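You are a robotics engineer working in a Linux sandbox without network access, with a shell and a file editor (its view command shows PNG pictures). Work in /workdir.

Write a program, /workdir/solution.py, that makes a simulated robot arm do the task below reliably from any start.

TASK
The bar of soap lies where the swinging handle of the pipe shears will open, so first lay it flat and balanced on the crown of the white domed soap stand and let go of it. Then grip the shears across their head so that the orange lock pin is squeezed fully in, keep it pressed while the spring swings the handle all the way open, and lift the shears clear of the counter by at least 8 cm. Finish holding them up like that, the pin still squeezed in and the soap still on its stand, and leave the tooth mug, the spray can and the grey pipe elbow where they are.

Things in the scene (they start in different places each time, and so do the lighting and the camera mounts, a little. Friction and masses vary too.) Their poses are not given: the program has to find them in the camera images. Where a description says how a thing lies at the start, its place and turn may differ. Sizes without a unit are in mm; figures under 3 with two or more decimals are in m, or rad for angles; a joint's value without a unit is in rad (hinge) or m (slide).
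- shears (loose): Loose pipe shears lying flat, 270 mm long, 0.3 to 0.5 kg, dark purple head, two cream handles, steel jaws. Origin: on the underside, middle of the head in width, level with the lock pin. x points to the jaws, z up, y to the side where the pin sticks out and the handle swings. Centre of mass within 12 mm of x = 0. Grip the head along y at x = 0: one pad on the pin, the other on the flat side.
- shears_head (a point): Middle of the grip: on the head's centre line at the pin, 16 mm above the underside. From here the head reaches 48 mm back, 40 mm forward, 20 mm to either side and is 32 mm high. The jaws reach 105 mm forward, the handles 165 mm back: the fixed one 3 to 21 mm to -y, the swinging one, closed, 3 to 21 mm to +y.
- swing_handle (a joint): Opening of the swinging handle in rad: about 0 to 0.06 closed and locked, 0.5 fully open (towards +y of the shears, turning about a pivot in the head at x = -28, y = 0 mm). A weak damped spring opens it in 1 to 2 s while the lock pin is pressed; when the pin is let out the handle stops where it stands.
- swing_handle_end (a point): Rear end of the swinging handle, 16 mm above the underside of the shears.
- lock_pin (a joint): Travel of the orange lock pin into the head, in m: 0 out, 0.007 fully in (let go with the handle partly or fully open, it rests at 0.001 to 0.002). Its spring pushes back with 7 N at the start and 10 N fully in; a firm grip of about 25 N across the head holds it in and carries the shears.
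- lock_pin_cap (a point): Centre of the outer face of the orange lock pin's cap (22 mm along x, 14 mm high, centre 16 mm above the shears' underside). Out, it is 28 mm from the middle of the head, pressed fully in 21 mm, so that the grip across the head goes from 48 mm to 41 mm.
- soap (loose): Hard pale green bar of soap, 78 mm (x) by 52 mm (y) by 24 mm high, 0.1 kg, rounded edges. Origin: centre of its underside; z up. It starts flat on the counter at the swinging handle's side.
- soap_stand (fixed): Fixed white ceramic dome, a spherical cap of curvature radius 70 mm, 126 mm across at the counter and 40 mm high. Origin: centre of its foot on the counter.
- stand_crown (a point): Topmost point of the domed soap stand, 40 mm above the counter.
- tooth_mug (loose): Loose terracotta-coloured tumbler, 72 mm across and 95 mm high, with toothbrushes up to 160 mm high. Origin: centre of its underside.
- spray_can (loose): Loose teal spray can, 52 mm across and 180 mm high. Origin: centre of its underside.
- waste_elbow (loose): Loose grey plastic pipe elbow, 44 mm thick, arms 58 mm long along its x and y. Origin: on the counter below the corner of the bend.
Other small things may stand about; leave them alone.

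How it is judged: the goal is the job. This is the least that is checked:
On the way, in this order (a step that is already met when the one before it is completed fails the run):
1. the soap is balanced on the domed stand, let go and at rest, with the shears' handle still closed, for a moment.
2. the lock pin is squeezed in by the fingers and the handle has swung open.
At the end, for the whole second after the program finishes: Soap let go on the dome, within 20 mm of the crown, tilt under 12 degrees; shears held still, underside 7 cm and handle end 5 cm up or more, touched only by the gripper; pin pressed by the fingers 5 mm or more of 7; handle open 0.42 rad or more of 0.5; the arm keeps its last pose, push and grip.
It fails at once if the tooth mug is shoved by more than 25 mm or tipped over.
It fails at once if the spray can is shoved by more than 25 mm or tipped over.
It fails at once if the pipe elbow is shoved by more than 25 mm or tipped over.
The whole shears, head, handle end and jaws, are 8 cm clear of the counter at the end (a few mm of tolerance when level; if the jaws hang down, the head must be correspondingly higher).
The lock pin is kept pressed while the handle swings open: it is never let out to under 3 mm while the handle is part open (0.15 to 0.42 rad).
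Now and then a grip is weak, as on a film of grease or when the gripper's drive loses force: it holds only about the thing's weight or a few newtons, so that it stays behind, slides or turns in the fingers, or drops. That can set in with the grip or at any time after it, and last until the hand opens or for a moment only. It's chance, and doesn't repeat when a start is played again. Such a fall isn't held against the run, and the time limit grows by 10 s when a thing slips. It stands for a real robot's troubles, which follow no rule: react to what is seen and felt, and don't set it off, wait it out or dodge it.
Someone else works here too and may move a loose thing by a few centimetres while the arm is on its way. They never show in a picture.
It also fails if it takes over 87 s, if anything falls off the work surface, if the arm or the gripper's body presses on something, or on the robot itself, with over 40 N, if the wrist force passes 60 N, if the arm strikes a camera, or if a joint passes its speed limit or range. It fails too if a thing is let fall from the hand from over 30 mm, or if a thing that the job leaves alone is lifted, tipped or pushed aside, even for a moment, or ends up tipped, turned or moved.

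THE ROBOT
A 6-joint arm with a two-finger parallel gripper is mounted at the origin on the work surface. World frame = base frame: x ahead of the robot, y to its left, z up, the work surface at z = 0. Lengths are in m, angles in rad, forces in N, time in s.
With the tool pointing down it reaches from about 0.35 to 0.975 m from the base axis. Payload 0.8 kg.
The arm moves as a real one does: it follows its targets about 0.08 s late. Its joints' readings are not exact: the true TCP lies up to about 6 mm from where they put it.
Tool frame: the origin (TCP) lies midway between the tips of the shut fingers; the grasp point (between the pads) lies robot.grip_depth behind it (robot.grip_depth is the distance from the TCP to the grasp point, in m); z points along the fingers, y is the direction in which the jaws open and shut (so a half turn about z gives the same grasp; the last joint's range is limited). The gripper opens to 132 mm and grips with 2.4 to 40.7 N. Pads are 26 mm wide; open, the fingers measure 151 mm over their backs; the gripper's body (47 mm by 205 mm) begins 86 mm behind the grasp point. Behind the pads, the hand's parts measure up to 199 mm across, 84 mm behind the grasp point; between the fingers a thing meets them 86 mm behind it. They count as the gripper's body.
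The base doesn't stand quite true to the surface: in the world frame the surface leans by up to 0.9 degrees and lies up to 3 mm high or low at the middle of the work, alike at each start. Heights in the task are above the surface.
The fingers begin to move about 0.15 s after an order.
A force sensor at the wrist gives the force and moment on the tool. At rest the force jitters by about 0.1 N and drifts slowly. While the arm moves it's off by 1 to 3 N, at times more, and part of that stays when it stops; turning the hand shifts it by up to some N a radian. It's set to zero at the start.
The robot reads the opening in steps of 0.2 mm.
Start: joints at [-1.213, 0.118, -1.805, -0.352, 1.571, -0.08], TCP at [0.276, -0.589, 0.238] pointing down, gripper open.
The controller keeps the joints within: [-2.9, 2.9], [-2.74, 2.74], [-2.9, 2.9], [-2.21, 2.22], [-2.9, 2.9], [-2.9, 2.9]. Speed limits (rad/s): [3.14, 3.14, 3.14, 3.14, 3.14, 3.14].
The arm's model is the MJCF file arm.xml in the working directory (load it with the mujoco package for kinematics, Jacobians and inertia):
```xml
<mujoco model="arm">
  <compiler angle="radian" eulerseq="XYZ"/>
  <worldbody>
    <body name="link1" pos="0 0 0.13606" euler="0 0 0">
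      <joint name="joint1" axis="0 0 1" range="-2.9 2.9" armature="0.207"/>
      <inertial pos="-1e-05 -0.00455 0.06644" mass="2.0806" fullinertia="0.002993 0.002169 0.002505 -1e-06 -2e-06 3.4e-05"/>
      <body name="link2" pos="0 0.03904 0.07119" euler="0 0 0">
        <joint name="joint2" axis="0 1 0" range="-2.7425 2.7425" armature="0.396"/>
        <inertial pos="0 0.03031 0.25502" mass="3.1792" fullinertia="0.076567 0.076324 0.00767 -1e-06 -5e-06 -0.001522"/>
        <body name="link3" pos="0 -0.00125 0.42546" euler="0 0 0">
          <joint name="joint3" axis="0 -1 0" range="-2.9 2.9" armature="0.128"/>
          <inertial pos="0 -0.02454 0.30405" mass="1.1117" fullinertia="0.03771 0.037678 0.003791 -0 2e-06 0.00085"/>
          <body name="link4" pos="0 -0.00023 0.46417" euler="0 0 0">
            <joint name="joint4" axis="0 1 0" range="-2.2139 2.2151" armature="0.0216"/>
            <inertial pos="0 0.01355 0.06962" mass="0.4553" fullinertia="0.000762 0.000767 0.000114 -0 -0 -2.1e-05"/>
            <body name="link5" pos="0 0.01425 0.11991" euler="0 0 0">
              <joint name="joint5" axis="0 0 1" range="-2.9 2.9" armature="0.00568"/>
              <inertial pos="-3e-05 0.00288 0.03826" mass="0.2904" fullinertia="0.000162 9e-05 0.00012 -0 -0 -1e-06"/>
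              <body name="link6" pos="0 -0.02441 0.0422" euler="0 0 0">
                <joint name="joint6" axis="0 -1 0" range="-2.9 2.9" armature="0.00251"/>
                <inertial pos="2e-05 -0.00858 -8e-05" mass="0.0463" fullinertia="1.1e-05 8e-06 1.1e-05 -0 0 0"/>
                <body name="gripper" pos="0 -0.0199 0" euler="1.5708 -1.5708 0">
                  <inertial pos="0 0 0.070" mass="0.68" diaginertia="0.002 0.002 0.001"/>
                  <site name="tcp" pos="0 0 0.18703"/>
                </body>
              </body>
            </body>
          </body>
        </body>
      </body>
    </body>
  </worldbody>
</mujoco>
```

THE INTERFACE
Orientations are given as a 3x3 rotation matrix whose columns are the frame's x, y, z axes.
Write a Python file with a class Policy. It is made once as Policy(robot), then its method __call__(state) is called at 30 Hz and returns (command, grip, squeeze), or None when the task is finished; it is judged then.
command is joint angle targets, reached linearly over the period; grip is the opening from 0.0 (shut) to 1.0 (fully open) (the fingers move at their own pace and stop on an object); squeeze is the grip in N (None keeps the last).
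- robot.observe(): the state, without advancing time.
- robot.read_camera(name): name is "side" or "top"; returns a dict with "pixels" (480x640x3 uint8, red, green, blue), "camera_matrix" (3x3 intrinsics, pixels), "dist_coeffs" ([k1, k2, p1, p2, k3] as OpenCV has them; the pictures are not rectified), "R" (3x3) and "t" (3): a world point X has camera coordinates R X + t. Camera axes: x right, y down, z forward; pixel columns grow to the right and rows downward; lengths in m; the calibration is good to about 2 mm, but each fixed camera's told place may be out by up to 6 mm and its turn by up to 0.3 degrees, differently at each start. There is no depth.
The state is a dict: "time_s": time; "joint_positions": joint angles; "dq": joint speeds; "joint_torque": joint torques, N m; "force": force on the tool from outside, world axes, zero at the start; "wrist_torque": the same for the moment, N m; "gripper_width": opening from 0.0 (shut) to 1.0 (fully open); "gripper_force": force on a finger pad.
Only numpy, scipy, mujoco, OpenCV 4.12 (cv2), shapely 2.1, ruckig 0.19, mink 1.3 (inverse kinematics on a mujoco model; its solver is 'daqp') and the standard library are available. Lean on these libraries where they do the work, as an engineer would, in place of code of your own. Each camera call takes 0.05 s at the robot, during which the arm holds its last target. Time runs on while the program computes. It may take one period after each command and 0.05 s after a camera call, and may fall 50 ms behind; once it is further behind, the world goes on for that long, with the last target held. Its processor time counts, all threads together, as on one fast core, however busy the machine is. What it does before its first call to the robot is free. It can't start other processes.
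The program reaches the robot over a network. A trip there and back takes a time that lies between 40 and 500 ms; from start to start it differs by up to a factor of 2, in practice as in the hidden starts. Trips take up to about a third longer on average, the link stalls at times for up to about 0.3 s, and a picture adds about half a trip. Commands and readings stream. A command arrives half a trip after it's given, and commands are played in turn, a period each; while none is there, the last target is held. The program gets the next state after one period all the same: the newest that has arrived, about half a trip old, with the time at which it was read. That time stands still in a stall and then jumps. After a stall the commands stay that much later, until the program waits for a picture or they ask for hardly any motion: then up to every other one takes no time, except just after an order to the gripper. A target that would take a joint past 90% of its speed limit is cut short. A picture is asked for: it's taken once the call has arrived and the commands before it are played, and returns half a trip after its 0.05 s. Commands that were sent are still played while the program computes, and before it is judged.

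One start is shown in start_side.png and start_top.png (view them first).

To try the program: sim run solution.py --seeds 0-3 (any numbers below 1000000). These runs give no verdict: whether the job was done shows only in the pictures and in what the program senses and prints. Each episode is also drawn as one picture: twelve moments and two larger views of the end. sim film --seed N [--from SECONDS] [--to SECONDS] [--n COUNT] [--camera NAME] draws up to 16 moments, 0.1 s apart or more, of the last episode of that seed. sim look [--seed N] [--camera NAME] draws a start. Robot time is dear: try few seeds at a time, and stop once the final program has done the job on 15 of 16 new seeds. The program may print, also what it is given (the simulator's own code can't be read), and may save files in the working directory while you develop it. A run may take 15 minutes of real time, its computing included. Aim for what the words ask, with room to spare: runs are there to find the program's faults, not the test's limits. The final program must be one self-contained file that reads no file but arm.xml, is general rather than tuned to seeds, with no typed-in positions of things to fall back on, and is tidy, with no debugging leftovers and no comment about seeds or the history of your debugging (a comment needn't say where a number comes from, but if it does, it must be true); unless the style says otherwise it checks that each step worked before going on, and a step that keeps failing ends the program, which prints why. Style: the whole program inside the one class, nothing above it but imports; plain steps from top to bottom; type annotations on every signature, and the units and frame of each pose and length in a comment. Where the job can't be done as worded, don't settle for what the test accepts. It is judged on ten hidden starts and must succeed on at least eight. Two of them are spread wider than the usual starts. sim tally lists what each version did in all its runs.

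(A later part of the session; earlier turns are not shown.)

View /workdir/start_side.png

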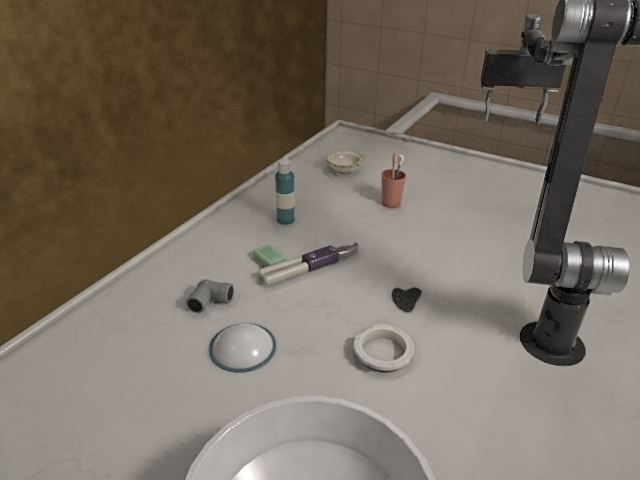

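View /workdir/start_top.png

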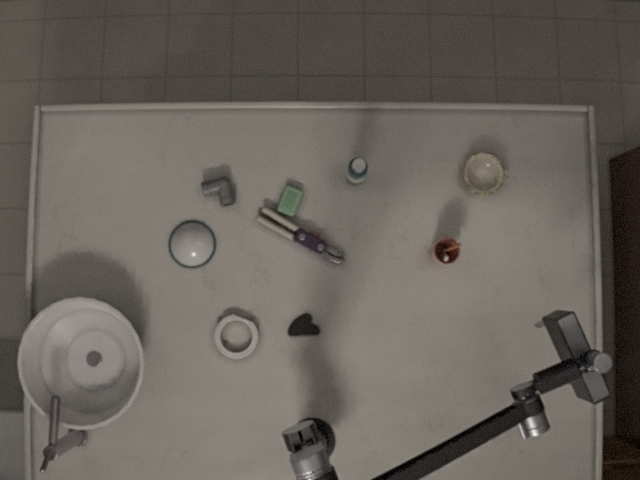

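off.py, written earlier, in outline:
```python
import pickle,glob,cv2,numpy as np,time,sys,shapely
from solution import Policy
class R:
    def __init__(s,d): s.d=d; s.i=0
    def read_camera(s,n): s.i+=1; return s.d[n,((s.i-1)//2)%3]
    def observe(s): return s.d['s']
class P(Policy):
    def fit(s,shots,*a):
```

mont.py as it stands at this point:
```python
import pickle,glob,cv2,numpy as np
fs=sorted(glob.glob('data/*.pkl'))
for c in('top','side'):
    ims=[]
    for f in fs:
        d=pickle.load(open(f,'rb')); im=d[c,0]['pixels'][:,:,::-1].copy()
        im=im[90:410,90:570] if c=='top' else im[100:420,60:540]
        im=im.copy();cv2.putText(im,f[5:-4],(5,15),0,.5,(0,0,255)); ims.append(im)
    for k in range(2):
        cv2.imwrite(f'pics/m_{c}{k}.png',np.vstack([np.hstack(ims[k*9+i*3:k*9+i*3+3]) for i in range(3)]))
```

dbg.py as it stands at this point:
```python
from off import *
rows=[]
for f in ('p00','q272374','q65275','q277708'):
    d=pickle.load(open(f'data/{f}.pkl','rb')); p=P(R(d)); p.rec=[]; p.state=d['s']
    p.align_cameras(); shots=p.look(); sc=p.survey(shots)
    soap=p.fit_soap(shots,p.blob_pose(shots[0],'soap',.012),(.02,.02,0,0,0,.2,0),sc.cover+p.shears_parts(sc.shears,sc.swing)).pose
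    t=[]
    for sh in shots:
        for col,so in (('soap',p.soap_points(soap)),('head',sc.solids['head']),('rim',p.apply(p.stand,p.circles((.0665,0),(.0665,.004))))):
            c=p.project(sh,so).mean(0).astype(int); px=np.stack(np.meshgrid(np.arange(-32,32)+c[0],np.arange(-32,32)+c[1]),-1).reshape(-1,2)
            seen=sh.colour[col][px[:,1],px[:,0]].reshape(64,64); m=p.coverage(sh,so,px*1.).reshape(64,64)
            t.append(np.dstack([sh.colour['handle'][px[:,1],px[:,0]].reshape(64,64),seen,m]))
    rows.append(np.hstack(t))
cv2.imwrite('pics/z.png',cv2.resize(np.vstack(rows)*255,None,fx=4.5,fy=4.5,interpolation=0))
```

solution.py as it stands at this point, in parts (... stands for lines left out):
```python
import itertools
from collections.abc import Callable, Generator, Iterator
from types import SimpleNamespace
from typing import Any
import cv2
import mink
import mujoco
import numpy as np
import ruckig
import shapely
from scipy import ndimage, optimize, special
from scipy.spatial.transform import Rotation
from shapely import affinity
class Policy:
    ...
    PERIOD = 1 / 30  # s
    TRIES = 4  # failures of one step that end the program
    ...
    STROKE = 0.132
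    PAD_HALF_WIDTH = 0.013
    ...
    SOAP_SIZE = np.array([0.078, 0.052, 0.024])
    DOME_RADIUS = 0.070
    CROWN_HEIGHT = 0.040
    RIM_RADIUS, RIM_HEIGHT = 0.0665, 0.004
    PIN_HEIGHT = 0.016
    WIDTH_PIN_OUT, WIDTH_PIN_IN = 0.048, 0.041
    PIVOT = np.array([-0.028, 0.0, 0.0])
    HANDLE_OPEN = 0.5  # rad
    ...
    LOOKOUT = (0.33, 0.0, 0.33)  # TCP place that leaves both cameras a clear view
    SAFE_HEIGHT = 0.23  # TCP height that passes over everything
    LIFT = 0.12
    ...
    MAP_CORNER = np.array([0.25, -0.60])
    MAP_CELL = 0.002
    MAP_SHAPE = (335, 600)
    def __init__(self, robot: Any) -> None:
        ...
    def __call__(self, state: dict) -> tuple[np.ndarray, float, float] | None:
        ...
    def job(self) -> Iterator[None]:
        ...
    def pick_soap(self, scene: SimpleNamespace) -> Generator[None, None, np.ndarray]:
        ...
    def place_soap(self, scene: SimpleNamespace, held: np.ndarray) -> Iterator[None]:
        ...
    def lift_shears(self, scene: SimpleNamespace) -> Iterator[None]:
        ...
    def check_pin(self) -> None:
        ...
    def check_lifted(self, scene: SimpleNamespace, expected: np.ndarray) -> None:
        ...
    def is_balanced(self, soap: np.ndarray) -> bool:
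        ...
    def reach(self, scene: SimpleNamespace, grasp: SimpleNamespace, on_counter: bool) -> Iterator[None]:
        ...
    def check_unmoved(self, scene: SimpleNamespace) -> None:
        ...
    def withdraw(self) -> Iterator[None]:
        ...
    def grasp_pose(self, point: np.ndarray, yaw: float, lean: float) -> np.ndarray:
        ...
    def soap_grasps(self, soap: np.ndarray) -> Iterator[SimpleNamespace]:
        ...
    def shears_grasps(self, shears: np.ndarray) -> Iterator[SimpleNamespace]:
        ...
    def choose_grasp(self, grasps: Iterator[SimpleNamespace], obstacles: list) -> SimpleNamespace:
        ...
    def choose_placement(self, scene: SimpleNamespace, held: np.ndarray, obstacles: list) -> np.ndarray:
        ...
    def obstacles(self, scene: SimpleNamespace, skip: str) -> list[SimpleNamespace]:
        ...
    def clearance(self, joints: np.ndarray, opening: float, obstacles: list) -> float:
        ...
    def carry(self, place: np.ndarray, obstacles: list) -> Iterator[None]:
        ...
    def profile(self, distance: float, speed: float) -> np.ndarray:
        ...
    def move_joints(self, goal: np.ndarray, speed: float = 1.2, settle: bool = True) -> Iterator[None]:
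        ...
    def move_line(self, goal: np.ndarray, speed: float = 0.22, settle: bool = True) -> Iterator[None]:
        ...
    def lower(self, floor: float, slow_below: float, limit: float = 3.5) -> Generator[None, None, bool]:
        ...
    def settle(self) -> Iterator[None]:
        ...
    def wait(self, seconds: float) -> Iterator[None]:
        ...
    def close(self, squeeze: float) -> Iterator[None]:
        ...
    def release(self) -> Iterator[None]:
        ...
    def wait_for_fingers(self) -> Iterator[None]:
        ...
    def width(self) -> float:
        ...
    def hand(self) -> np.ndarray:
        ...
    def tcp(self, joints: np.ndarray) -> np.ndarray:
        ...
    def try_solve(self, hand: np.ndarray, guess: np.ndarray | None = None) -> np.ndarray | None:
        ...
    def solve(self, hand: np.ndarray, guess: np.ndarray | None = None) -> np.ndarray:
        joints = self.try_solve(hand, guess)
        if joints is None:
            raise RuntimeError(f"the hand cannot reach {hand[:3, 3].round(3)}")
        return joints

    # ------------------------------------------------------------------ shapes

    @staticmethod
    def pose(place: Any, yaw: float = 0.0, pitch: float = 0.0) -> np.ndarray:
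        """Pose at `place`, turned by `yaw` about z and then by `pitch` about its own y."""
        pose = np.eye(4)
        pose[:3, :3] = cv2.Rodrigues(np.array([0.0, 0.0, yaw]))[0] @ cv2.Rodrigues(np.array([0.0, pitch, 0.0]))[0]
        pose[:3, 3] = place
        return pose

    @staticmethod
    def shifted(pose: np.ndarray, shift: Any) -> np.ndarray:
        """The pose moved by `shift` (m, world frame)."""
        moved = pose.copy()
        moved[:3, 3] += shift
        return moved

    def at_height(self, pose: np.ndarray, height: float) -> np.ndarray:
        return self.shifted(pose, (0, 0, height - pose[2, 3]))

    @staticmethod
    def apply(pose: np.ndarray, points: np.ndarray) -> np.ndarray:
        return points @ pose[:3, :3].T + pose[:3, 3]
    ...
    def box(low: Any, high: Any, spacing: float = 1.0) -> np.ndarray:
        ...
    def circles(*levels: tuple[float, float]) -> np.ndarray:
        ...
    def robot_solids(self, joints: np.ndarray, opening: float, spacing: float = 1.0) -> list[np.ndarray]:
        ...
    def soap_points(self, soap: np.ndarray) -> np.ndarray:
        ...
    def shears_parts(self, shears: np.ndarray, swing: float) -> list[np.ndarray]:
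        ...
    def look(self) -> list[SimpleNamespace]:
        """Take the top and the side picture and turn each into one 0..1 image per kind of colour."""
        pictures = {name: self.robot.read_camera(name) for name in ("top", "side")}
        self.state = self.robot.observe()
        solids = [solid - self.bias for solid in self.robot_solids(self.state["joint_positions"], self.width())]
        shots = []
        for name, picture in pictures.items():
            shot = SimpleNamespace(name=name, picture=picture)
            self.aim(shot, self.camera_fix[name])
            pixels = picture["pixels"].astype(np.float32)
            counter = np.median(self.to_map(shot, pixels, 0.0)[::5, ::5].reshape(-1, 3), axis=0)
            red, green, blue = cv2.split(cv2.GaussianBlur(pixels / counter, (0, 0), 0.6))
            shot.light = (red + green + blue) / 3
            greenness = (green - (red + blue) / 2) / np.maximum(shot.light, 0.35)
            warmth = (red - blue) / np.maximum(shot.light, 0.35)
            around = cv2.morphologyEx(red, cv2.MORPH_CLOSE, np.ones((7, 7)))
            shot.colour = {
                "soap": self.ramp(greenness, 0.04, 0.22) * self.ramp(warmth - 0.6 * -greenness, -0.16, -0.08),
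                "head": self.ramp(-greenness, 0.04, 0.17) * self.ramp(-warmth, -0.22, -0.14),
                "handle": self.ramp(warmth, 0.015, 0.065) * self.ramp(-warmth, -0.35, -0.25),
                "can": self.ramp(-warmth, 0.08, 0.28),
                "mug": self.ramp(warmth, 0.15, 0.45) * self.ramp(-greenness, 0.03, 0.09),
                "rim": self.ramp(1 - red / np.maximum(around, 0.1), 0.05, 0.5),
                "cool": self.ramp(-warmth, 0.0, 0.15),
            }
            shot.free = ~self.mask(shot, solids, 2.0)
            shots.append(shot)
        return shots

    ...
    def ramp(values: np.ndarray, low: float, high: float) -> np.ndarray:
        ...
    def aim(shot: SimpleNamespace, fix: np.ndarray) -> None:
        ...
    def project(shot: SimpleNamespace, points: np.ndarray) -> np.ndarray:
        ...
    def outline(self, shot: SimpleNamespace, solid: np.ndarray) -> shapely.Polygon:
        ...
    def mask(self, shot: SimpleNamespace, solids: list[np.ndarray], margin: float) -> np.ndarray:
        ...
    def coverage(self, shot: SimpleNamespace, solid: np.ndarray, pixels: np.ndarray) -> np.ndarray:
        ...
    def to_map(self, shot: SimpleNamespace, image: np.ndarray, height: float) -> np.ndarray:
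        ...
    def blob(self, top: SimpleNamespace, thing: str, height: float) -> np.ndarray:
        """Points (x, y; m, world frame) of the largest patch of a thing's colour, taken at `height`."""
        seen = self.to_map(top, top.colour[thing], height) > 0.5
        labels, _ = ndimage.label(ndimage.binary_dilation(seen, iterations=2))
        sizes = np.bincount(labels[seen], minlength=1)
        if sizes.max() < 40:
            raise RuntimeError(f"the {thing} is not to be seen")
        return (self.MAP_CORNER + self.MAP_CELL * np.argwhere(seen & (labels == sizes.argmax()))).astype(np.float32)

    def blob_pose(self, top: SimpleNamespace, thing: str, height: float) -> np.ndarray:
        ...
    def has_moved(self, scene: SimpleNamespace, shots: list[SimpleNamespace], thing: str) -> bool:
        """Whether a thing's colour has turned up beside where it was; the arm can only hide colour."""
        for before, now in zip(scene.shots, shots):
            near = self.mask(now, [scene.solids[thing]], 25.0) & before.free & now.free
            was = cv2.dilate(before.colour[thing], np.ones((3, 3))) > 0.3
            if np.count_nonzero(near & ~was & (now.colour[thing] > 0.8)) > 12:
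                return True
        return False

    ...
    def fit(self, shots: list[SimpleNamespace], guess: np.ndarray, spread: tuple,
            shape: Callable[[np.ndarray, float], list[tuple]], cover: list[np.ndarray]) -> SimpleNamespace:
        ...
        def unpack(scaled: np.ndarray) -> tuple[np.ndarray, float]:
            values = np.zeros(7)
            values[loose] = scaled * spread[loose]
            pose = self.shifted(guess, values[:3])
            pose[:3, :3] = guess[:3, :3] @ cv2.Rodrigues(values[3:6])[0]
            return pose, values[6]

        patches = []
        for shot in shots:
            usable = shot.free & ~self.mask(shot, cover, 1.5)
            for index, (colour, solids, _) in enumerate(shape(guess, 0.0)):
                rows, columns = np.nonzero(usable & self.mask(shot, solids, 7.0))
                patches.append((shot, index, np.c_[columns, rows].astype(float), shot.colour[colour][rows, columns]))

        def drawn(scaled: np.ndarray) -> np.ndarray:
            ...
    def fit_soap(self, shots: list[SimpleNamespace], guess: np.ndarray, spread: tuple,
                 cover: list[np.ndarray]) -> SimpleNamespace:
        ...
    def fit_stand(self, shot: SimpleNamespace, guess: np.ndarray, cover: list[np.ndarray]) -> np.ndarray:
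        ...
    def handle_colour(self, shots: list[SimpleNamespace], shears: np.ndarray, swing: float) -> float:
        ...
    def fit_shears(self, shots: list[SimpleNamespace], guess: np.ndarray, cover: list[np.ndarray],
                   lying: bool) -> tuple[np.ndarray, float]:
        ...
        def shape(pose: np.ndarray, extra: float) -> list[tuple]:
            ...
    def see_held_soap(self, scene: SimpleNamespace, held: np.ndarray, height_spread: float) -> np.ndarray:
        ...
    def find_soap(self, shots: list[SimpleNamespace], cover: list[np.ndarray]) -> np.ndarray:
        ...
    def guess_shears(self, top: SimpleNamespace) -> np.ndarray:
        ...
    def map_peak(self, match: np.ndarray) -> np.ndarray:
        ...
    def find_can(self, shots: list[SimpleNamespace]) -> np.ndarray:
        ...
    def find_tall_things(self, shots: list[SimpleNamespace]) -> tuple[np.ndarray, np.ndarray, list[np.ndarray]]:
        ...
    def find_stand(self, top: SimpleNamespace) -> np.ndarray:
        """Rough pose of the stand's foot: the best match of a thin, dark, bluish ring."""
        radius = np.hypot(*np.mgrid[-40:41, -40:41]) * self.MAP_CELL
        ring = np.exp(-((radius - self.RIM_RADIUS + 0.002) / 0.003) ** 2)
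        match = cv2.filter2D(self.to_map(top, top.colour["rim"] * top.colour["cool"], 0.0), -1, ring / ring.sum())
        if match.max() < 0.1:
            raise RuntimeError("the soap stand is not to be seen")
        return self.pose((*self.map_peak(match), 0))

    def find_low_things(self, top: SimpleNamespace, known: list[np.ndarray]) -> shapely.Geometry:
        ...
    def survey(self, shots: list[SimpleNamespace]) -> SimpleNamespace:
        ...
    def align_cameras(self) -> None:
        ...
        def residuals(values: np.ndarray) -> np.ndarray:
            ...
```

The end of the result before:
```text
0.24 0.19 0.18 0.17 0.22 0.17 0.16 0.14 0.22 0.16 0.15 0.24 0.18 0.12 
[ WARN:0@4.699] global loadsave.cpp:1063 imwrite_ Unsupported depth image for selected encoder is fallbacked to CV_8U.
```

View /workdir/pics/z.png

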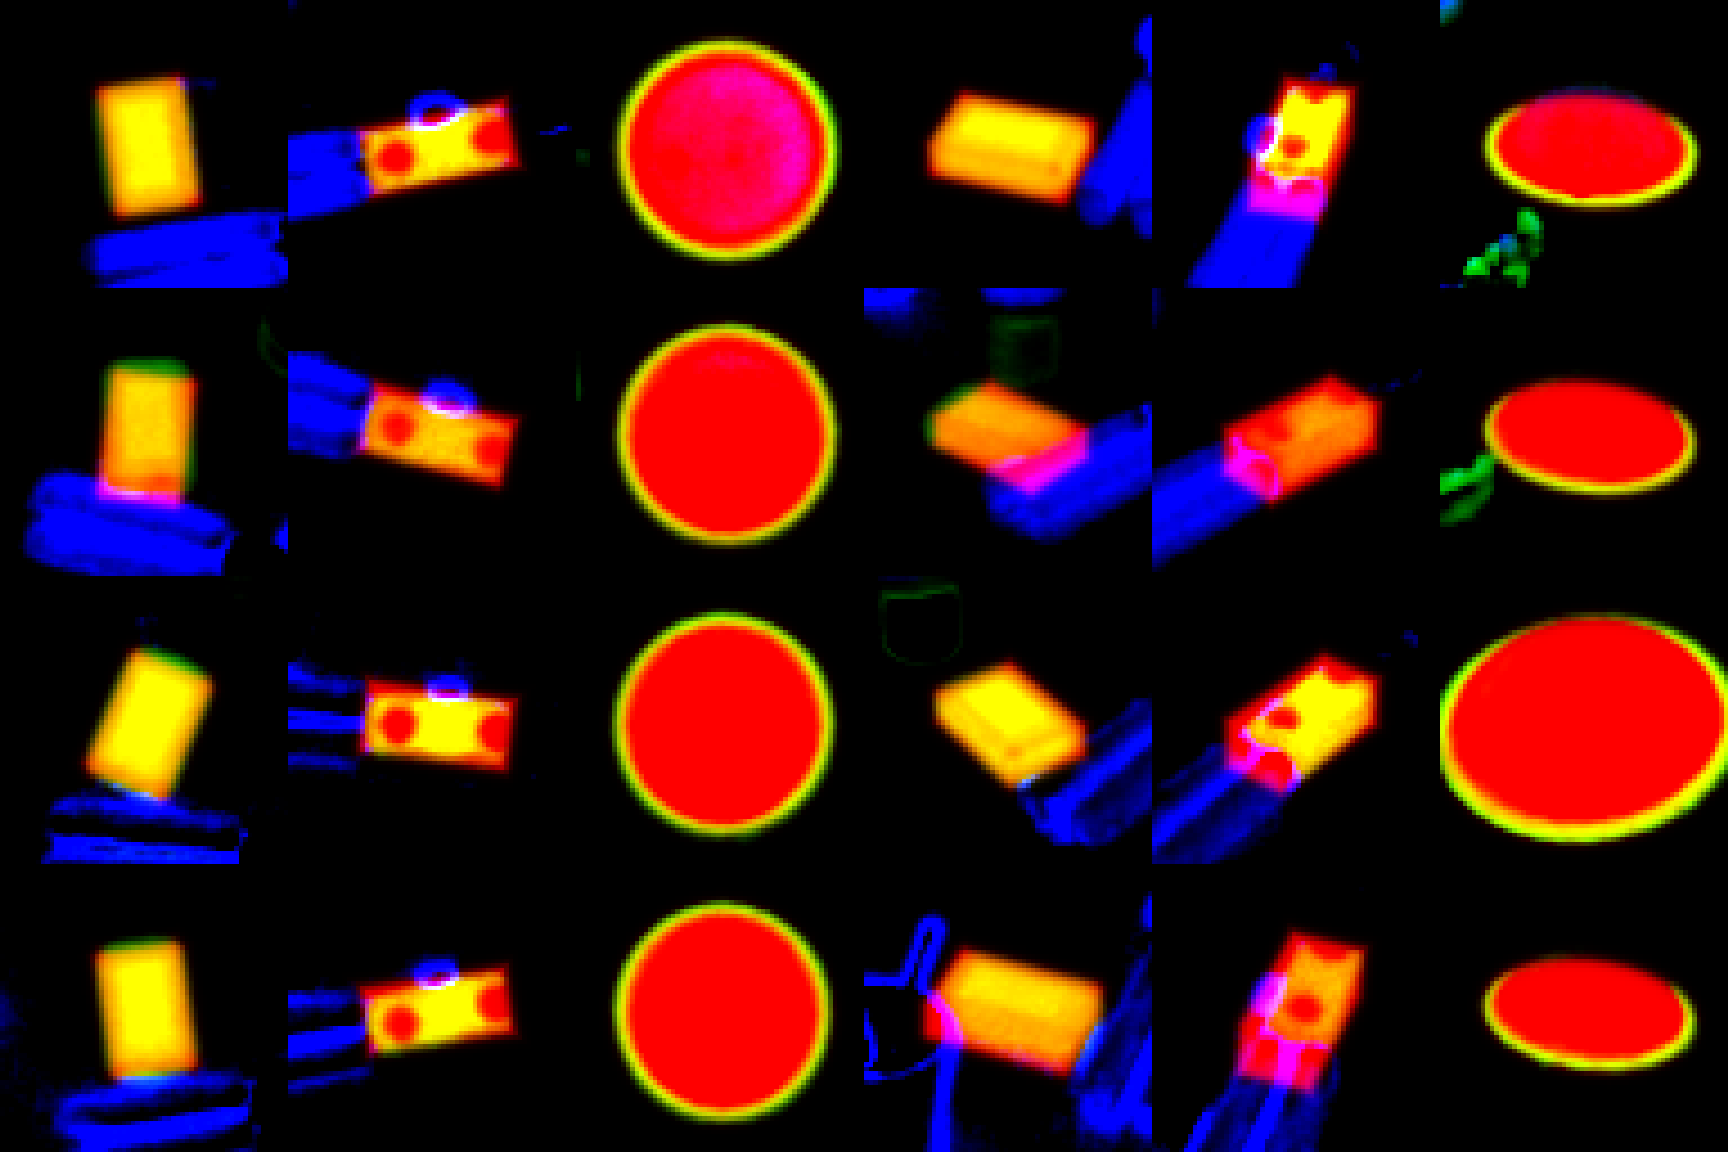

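```bash
cd /workdir; sed -i '/#DBG/d' solution.py; cat > dbg.py <<'E'
from off import *
from scipy import ndimage as ni
np.set_printoptions(precision=0)
tiles=[]
for f in sorted(glob.glob('data/*.pkl')):
    d=pickle.load(open(f,'rb')); p=P(R(d)); p.rec=[]; p.state=d['s']
    shots=p.look(); top=shots[0]; g=p.guess_shears(top); T,sw=p.fit_shears([top],g,[],True)
    X,Y=np.meshgrid(np.arange(-.19,.13,.001),np.arange(.05,-.05,-.001)); pts=p.apply(T,np.c_[X.ravel(),Y.ravel(),np.full(X.size,.024)])
    im=top.picture['pixels'].astype('f4'); w=np.median(im[200:380,150:500].reshape(-1,3),0)
    o=cv2.remap(im/w,p.project(top,pts).reshape(*X.shape,2).astype('f4'),None,cv2.INTER_CUBIC)
    h=o[(abs(abs(Y)-.012)<.004)&(X<-.06)&(X>-.15)].mean(0); 
    dm=p.project(top,p.find_stand(top)[None,:3,3])[0].astype(int); dome=np.median((im/w)[dm[1]-12:dm[1]+12,dm[0]-12:dm[0]+12].reshape(-1,3),0)
    ft=lambda h:np.array([h.mean(),(h[1]-(h[0]+h[2])/2)/h.mean(),(h[0]-h[2])/h.mean(),((h[0]+h[1])/2-h[2])/h.mean()])*100
    print(f,w,ft(h),ft(dome),round(sw,2))
    tiles.append(np.clip(o[:,:,::-1]*180,0,255).astype('u1'))
cv2.imwrite('pics/z.png',cv2.resize(np.vstack([np.hstack(tiles[i*3:i*3+3]) for i in range(6)]),None,fx=1.6,fy=1.6))
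E
python dbg.py
```

View /workdir/pics/z.png

```text
data/p00.pkl [140. 131. 124.] [88.  2.  7.  6.] [96.  1.  2.  2.] 0.02
data/p01.pkl [128. 120. 110.] [57.  2.  8.  7.] [107.  -0.  -3.  -2.] 0.02
data/q125739.pkl [128. 118. 107.] [56.  1.  8.  7.] [101.  -1.  -4.  -4.] 0.02
data/q157198.pkl [133. 124. 113.] [55.  3. 11.  9.] [102.  -1.  -4.  -3.] 0.04
data/q16562.pkl [140. 129. 124.] [97.  4.  7.  7.] [94.  2.  1.  1.] 0.03
data/q172560.pkl [146. 137. 130.] [55.  3.  9.  8.] [99.  2.  2.  2.] -0.0
data/q245586.pkl [130. 122. 114.] [54.  3. 12. 11.] [114.   0.  -1.  -0.] 0.03
data/q272374.pkl [138. 132. 123.] [71.  1.  9.  7.] [105.  -2.   0.  -1.] -0.0
data/q277708.pkl [135. 125. 116.] [49.  3. 10.  9.] [104.  -0.  -4.  -3.] 0.02
data/q302805.pkl [145. 133. 125.] [54.  3.  9.  8.] [104.   0.  -4.  -3.] 0.04
data/q323541.pkl [126. 118. 111.] [71.  2.  8.  7.] [88. -0. -0. -0.] 0.01
Traceback (most recent call last):
  File "/workdir/dbg.py", line 7, in <module>
    shots=p.look(); top=shots[0]; g=p.guess_shears(top); T,sw=p.fit_shears([top],g,[],True)
                                    ~~~~~~~~~~~~~~^^^^^
  File "/workdir/solution.py", line 754, in guess_shears
    head = self.at_height(self.blob_pose(top, "head", 0.025), 0.0)
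                          ~~~~~~~~~~~~~~^^^^^^^^^^^^^^^^^^^^
  File "/workdir/solution.py", line 633, in blob_pose
    centre, (length, breadth), degrees = cv2.minAreaRect(self.blob(top, thing, height))
                                                         ~~~~~~~~~^^^^^^^^^^^^^^^^^^^^
  File "/workdir/solution.py", line 628, in blob
    raise RuntimeError(f"the {thing} is not to be seen")
RuntimeError: the head is not to be seen
```

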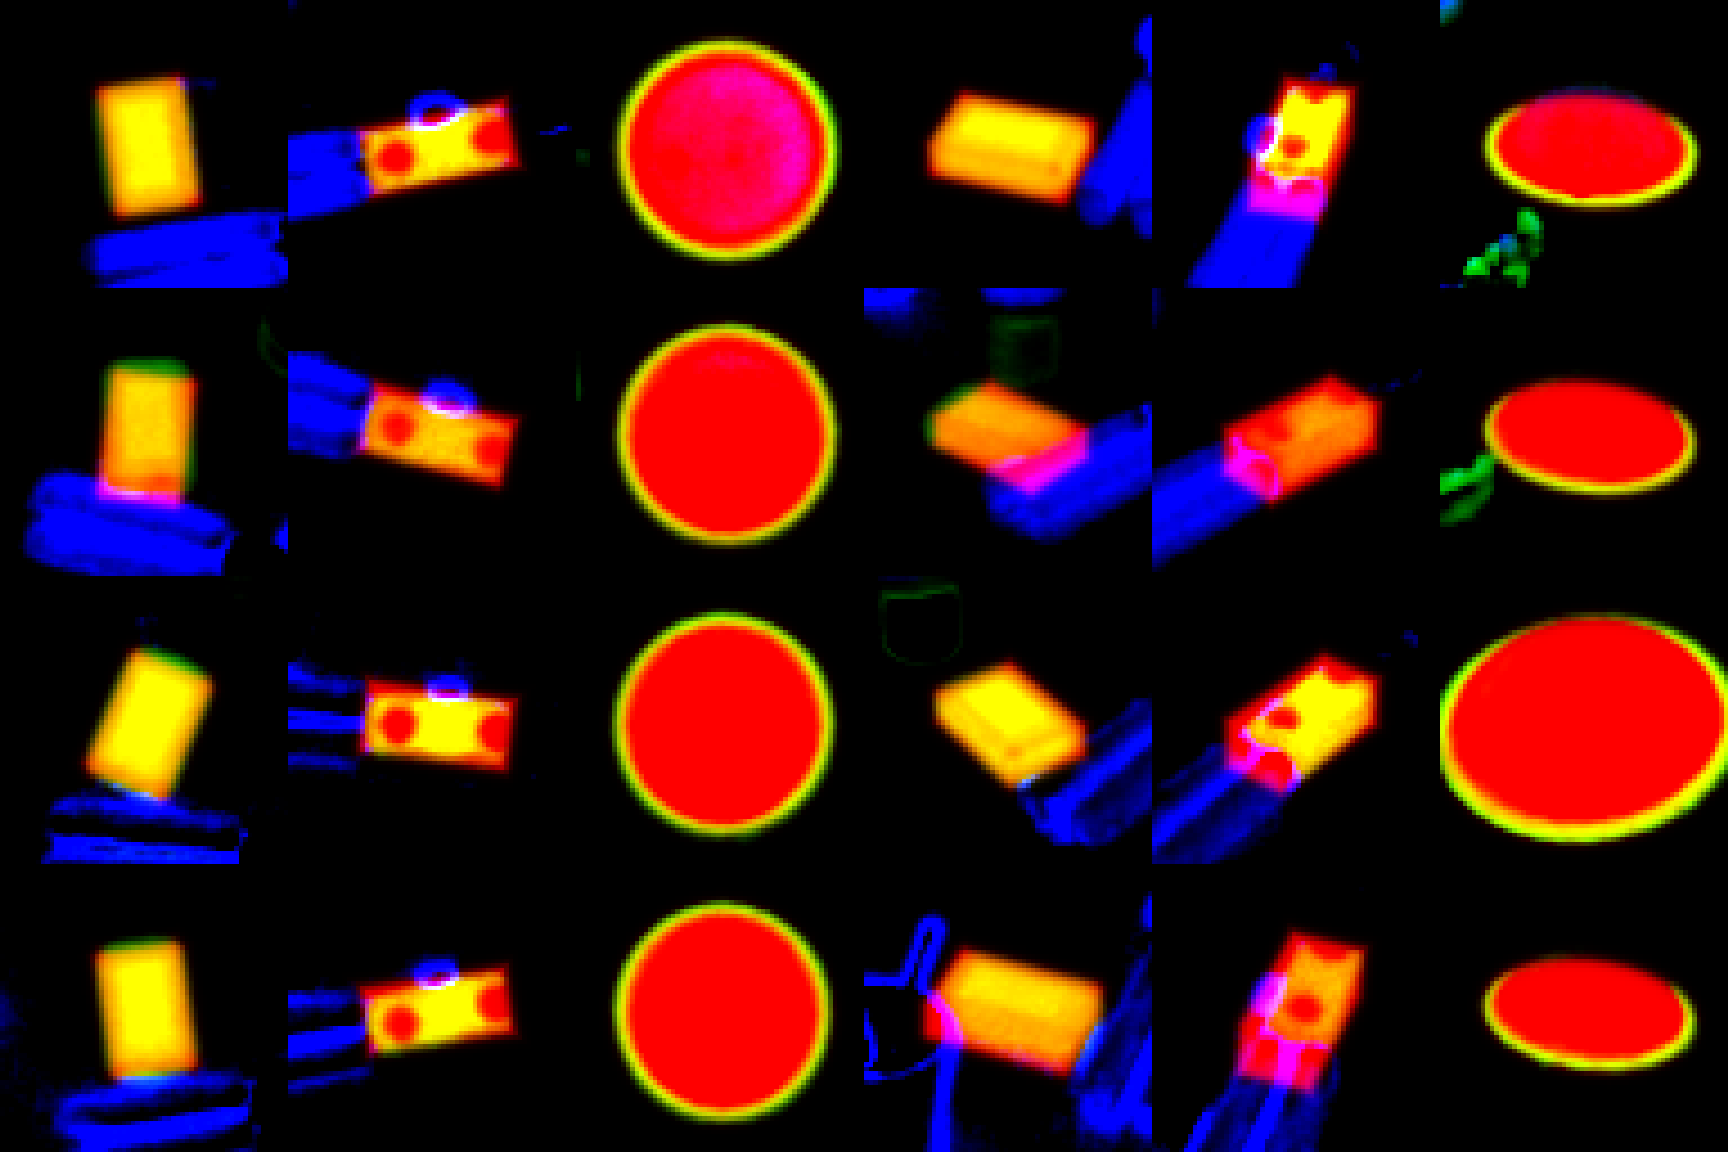

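```bash
cd /workdir; python - <<'E'
s=open('solution.py').read()
a=s.index('            shot.colour = {'); b=s.index('            shot.free =')
s=s[:a]+'''            shot.colour = {
                "soap": np.maximum(greenness - 0.02, 0) / 0.2 * self.ramp(warmth + 0.6 * greenness, -0.16, -0.08),
                "head": np.maximum(-greenness - 0.02, 0) / 0.15 * self.ramp(warmth, 0.18, 0.10),
                "handle": np.maximum(0.75 * warmth + 0.5 * greenness - 0.01, 0) / 0.05 * self.ramp(warmth, 0.25, 0.17),
                "can": np.maximum(-warmth - 0.06, 0) / 0.25,
                "mug": self.ramp(warmth, 0.15, 0.45) * self.ramp(-greenness, 0.02, 0.08),
                "rim": np.maximum(0.95 - red / np.maximum(around, 0.1), 0) / 0.45,
                "cool": self.ramp(-warmth, 0.0, 0.15),
            }
'''+s[b:]
s=s.replace('''        seen = self.to_map(top, top.colour[thing], height) > 0.5
''','''        strength = self.to_map(top, top.colour[thing], height)
        seen = strength > max(0.5 * cv2.blur(strength, (13, 13)).max(), 0.15)
''')
s=s.replace('''                patches.append((shot, index, np.c_[columns, rows].astype(float), shot.colour[colour][rows, columns]))
''','''                strength = shot.colour[colour][rows, columns]
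                patches.append((shot, index, np.c_[columns, rows], np.minimum(strength / self.full(strength), 1)))
''')
s=s.replace('''    @staticmethod
    def aim(''','''    @staticmethod
    def full(strength: np.ndarray) -> float:
        """The strength of colour that a thing has in this light, from pixels on and around it."""
        coloured = strength[strength > 0.2]
        return max(0.9 * np.median(coloured), 0.3) if coloured.size > 10 else 1.0

    @staticmethod
    def aim(''')
s=s.replace('''            was = cv2.dilate(before.colour[thing], np.ones((3, 3))) > 0.3
            if np.count_nonzero(near & ~was & (now.colour[thing] > 0.8)) > 12:''','''            full = self.full(before.colour[thing][near])
            was = cv2.dilate(before.colour[thing], np.ones((3, 3))) > 0.3 * full
            if np.count_nonzero(near & ~was & (now.colour[thing] > 0.8 * full)) > 12:''')
open('solution.py','w').write(s)
E
sed -i 's/    tiles.append/    o[38,::4]=o[62,::4]=o[::4,190]=o[::4,142]=o[::4,230]=(2,0,0)\n    tiles.append/; s/round(sw,2))/round(sw,2),[round(float(cv2.blur(p.to_map(top,top.colour[k],.02),(13,13)).max()),2) for k in ("soap","head","mug")])/' dbg.py; rm pics/z.png; python dbg.py
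```

View /workdir/pics/z.png

```text
data/p00.pkl [140. 131. 124.] [88.  2.  7.  6.] [96.  1.  2.  2.] 0.47 [1.0, 1.0, 1.0]
data/p01.pkl [128. 120. 110.] [58.  2.  8.  7.] [107.  -0.  -3.  -2.] 0.03 [0.87, 1.19, 0.96]
data/q125739.pkl [128. 118. 107.] [66.  1.  6.  5.] [101.  -1.  -4.  -4.] 0.06 [0.92, 1.16, 1.0]
data/q157198.pkl [133. 124. 113.] [69.  2.  7.  7.] [102.  -1.  -4.  -3.] 0.06 [0.98, 1.18, 0.98]
data/q16562.pkl [140. 129. 124.] [103.   4.   6.   7.] [94.  2.  1.  1.] 0.05 [1.07, 1.16, 1.0]
data/q172560.pkl [146. 137. 130.] [52.  3. 10.  9.] [99.  2.  2.  2.] 0.47 [1.01, 1.14, 1.0]
data/q245586.pkl [130. 122. 114.] [66.  3.  9.  8.] [114.   0.  -1.  -0.] 0.06 [1.01, 1.17, 1.0]
data/q272374.pkl [138. 132. 123.] [77.  1.  8.  6.] [105.  -2.   0.  -1.] 0.02 [0.86, 0.8, 0.79]
data/q277708.pkl [135. 125. 116.] [52.  3.  9.  8.] [104.  -0.  -4.  -3.] 0.01 [1.04, 1.05, 0.94]
data/q302805.pkl [145. 133. 125.] [61.  3.  7.  7.] [104.   0.  -4.  -3.] 0.05 [0.88, 0.68, 0.74]
data/q323541.pkl [126. 118. 111.] [80.  2.  7.  6.] [88. -0. -0. -0.] 0.02 [1.02, 1.02, 0.95]
Traceback (most recent call last):
  File "/workdir/dbg.py", line 12, in <module>
    dm=p.project(top,p.find_stand(top)[None,:3,3])[0].astype(int); dome=np.median((im/w)[dm[1]-12:dm[1]+12,dm[0]-12:dm[0]+12].reshape(-1,3),0)
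                     ~~~~~~~~~~~~^^^^^
  File "/workdir/solution.py", line 798, in find_stand
    raise RuntimeError("the soap stand is not to be seen")
RuntimeError: the soap stand is not to be seen
```

```text
The path /workdir/pics/z.png does not exist. Please provide a valid path.
```

```bash
cd /workdir; python - <<'E'
from off import *
d=pickle.load(open('data/q414522.pkl','rb')); p=P(R(d)); p.rec=[]; p.state=d['s']
rows=[]
for sh in p.look():
    sl=np.s_[110:300,150:480]
    rows.append(np.hstack([sh.picture['pixels'][sl][:,:,::-1]*1.4,np.dstack([sh.colour[k][sl]*200 for k in ('can','soap','head')]),np.dstack([sh.colour[k][sl]*200 for k in ('cool','rim','handle')])]))
cv2.imwrite('pics/z.png',cv2.resize(np.vstack(rows).clip(0,255).astype('u1'),None,fx=2,fy=2))
E
```

View /workdir/pics/z.png

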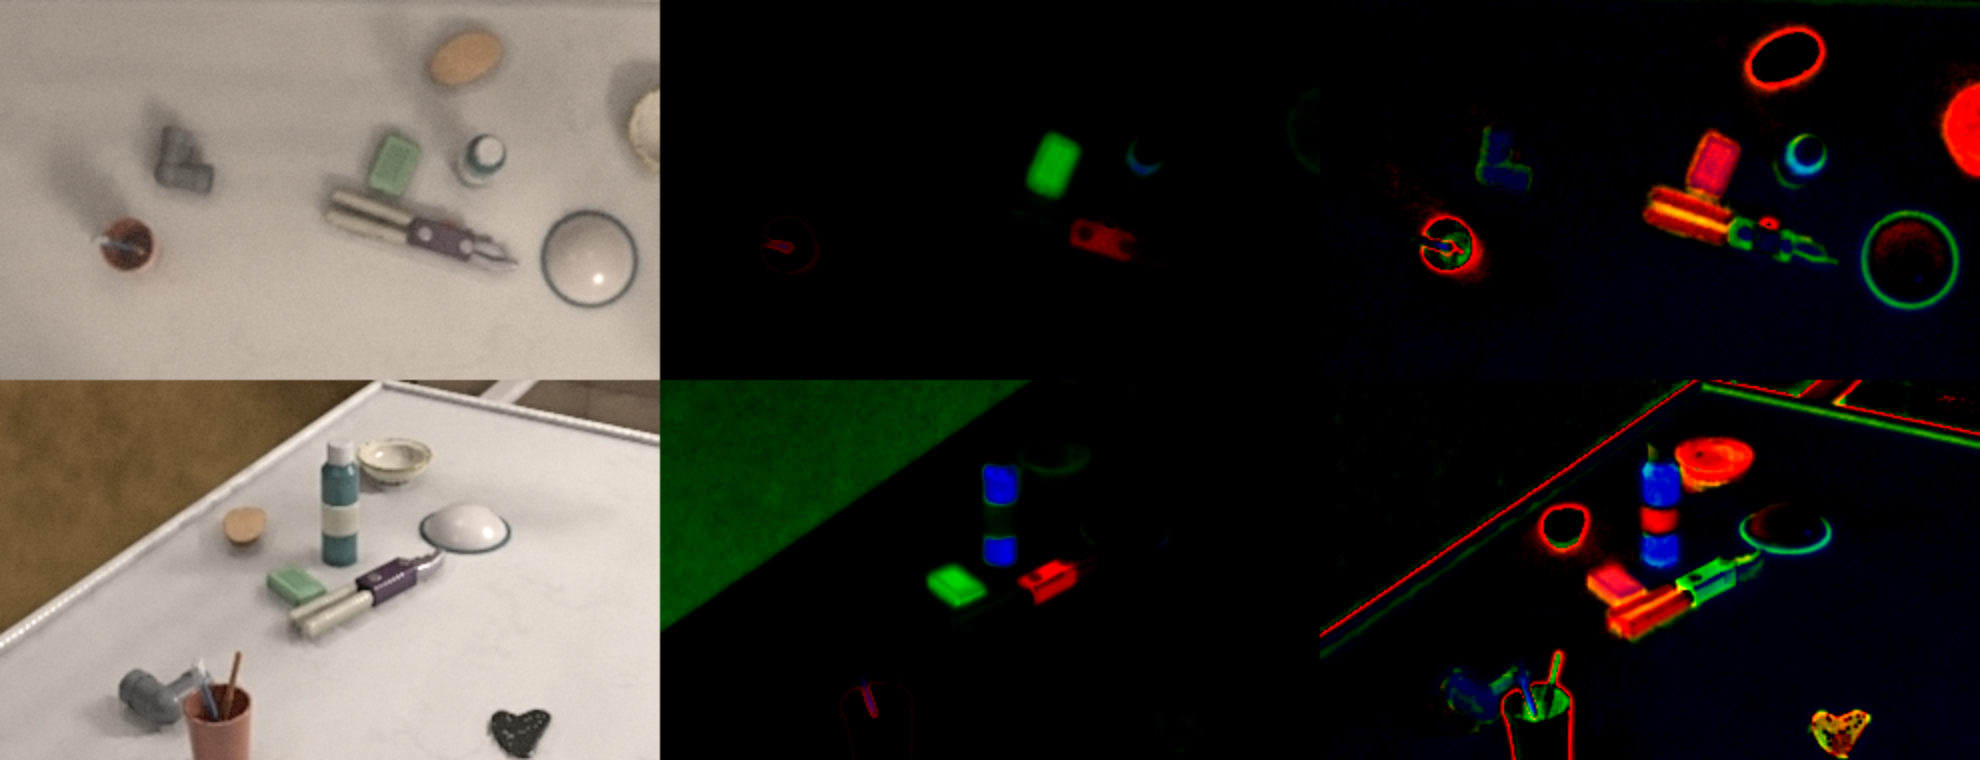

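```bash
cd /workdir; python - <<'E'
s=open('solution.py').read()
a=s.index('            shot.colour = {'); b=s.index('            shot.free =')
s=s[:a]+'''            yellowness = 0.75 * warmth + 0.5 * greenness
            pale = self.ramp(cv2.dilate(np.maximum(greenness, warmth / 3), np.ones((3, 3))), 0.10, 0.07)
            shot.colour = {
                "soap": np.maximum(greenness - 0.02, 0) / 0.2 * self.ramp(warmth + 0.6 * greenness, -0.16, -0.08)
                * self.ramp(warmth, 0.2, 0.1),
                "head": np.maximum(-greenness - 0.02, 0) / 0.15 * self.ramp(warmth, 0.18, 0.10),
                "handle": self.ramp(yellowness, 0.01, 0.06) * pale,
                "can": np.maximum(-warmth - 0.06, 0) / 0.25,
                "mug": self.ramp(warmth, 0.15, 0.45) * self.ramp(-greenness, 0.02, 0.08),
                "rim": np.maximum(0.95 - red / np.maximum(around, 0.1), 0) / 0.45 * self.ramp(warmth, 0.05, 0.0),
            }
'''+s[b:]
s=s.replace('top.colour["rim"] * top.colour["cool"]','np.minimum(top.colour["rim"] / 0.3, 1)').replace("match.max() < 0.1:","match.max() < 0.35:").replace("a thin, dark, bluish ring","a thin, dark ring")
s=s.replace('''        if match.max() < 0.35:''','''        m2=match.copy();cv2.circle(m2,cv2.minMaxLoc(match)[3],70,0,-1);print('ring %.2f %.2f'%(match.max(),m2.max()),end=' ')#DBG
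        if match.max() < 0.35:''')
open('solution.py','w').write(s)
E
rm pics/z.png; python dbg.py
```

View /workdir/pics/z.png

```text
ring 0.97 0.24 data/p00.pkl [140. 131. 124.] [88.  2.  7.  6.] [96.  1.  2.  2.] 0.03 [1.0, 1.0, 1.0]
ring 0.97 0.49 data/p01.pkl [128. 120. 110.] [58.  2.  8.  7.] [107.  -0.  -3.  -2.] 0.02 [0.87, 1.19, 0.96]
ring 0.97 0.39 data/q125739.pkl [128. 118. 107.] [68.  1.  6.  5.] [101.  -1.  -4.  -4.] 0.03 [0.92, 1.16, 1.0]
ring 0.98 0.23 data/q157198.pkl [133. 124. 113.] [98.  1.  3.  3.] [102.  -1.  -4.  -3.] 0.1 [0.98, 1.18, 0.98]
ring 0.97 0.27 data/q16562.pkl [140. 129. 124.] [104.   4.   6.   6.] [94.  2.  1.  1.] 0.07 [1.07, 1.16, 1.0]
ring 0.97 0.44 data/q172560.pkl [146. 137. 130.] [71.  3.  7.  6.] [99.  2.  2.  2.] 0.01 [1.01, 1.14, 1.0]
ring 0.96 0.28 data/q245586.pkl [130. 122. 114.] [106.   2.   4.   4.] [114.   0.  -1.  -0.] 0.05 [1.01, 1.17, 1.0]
ring 0.96 0.37 data/q272374.pkl [138. 132. 123.] [94.  1.  6.  5.] [106.  -2.   0.  -1.] 0.01 [0.86, 0.8, 0.79]
ring 0.98 0.40 data/q277708.pkl [135. 125. 116.] [56.  3.  8.  7.] [105.   0.  -4.  -3.] -0.01 [1.04, 1.05, 0.94]
ring 0.96 0.42 data/q302805.pkl [145. 133. 125.] [65.  3.  7.  6.] [104.   0.  -4.  -3.] 0.0 [0.88, 0.68, 0.74]
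ring 0.96 0.37 data/q323541.pkl [126. 118. 111.] [88.  2.  6.  5.] [98.  1.  5.  4.] 0.0 [1.02, 1.02, 0.95]
ring 0.96 0.30 data/q414522.pkl [135. 125. 116.] [75.  2.  6.  6.] [96.  0.  2.  2.] 0.01 [0.79, 0.52, 0.8]
ring 0.97 0.37 data/q43757.pkl [131. 121. 113.] [66.  3.  8.  7.] [102.   1.  -3.  -2.] 0.02 [1.06, 1.12, 1.0]
ring 0.96 0.39 data/q45533.pkl [140. 134. 125.] [87.  1.  5.  4.] [99. -2.  0. -1.] -0.0 [0.76, 0.61, 0.97]
ring 0.97 0.40 data/q53473.pkl [141. 133. 123.] [60.  1.  8.  7.] [106.  -1.  -3.  -3.] 0.04 [0.83, 0.73, 0.96]
ring 0.96 0.33 data/q58474.pkl [129. 121. 115.] [96.  2.  6.  5.] [104.   1.   3.   3.] 0.02 [1.02, 1.28, 1.0]
ring 0.97 0.40 data/q65275.pkl [130. 115. 107.] [64.  4.  7.  7.] [112.   2.  -6.  -3.] 0.03 [1.11, 1.09, 0.97]
ring 0.97 0.28 data/q89635.pkl [140. 131. 125.] [99.  3.  5.  5.] [97.  1. -1. -1.] 0.01 [1.03, 1.12, 1.0]
```

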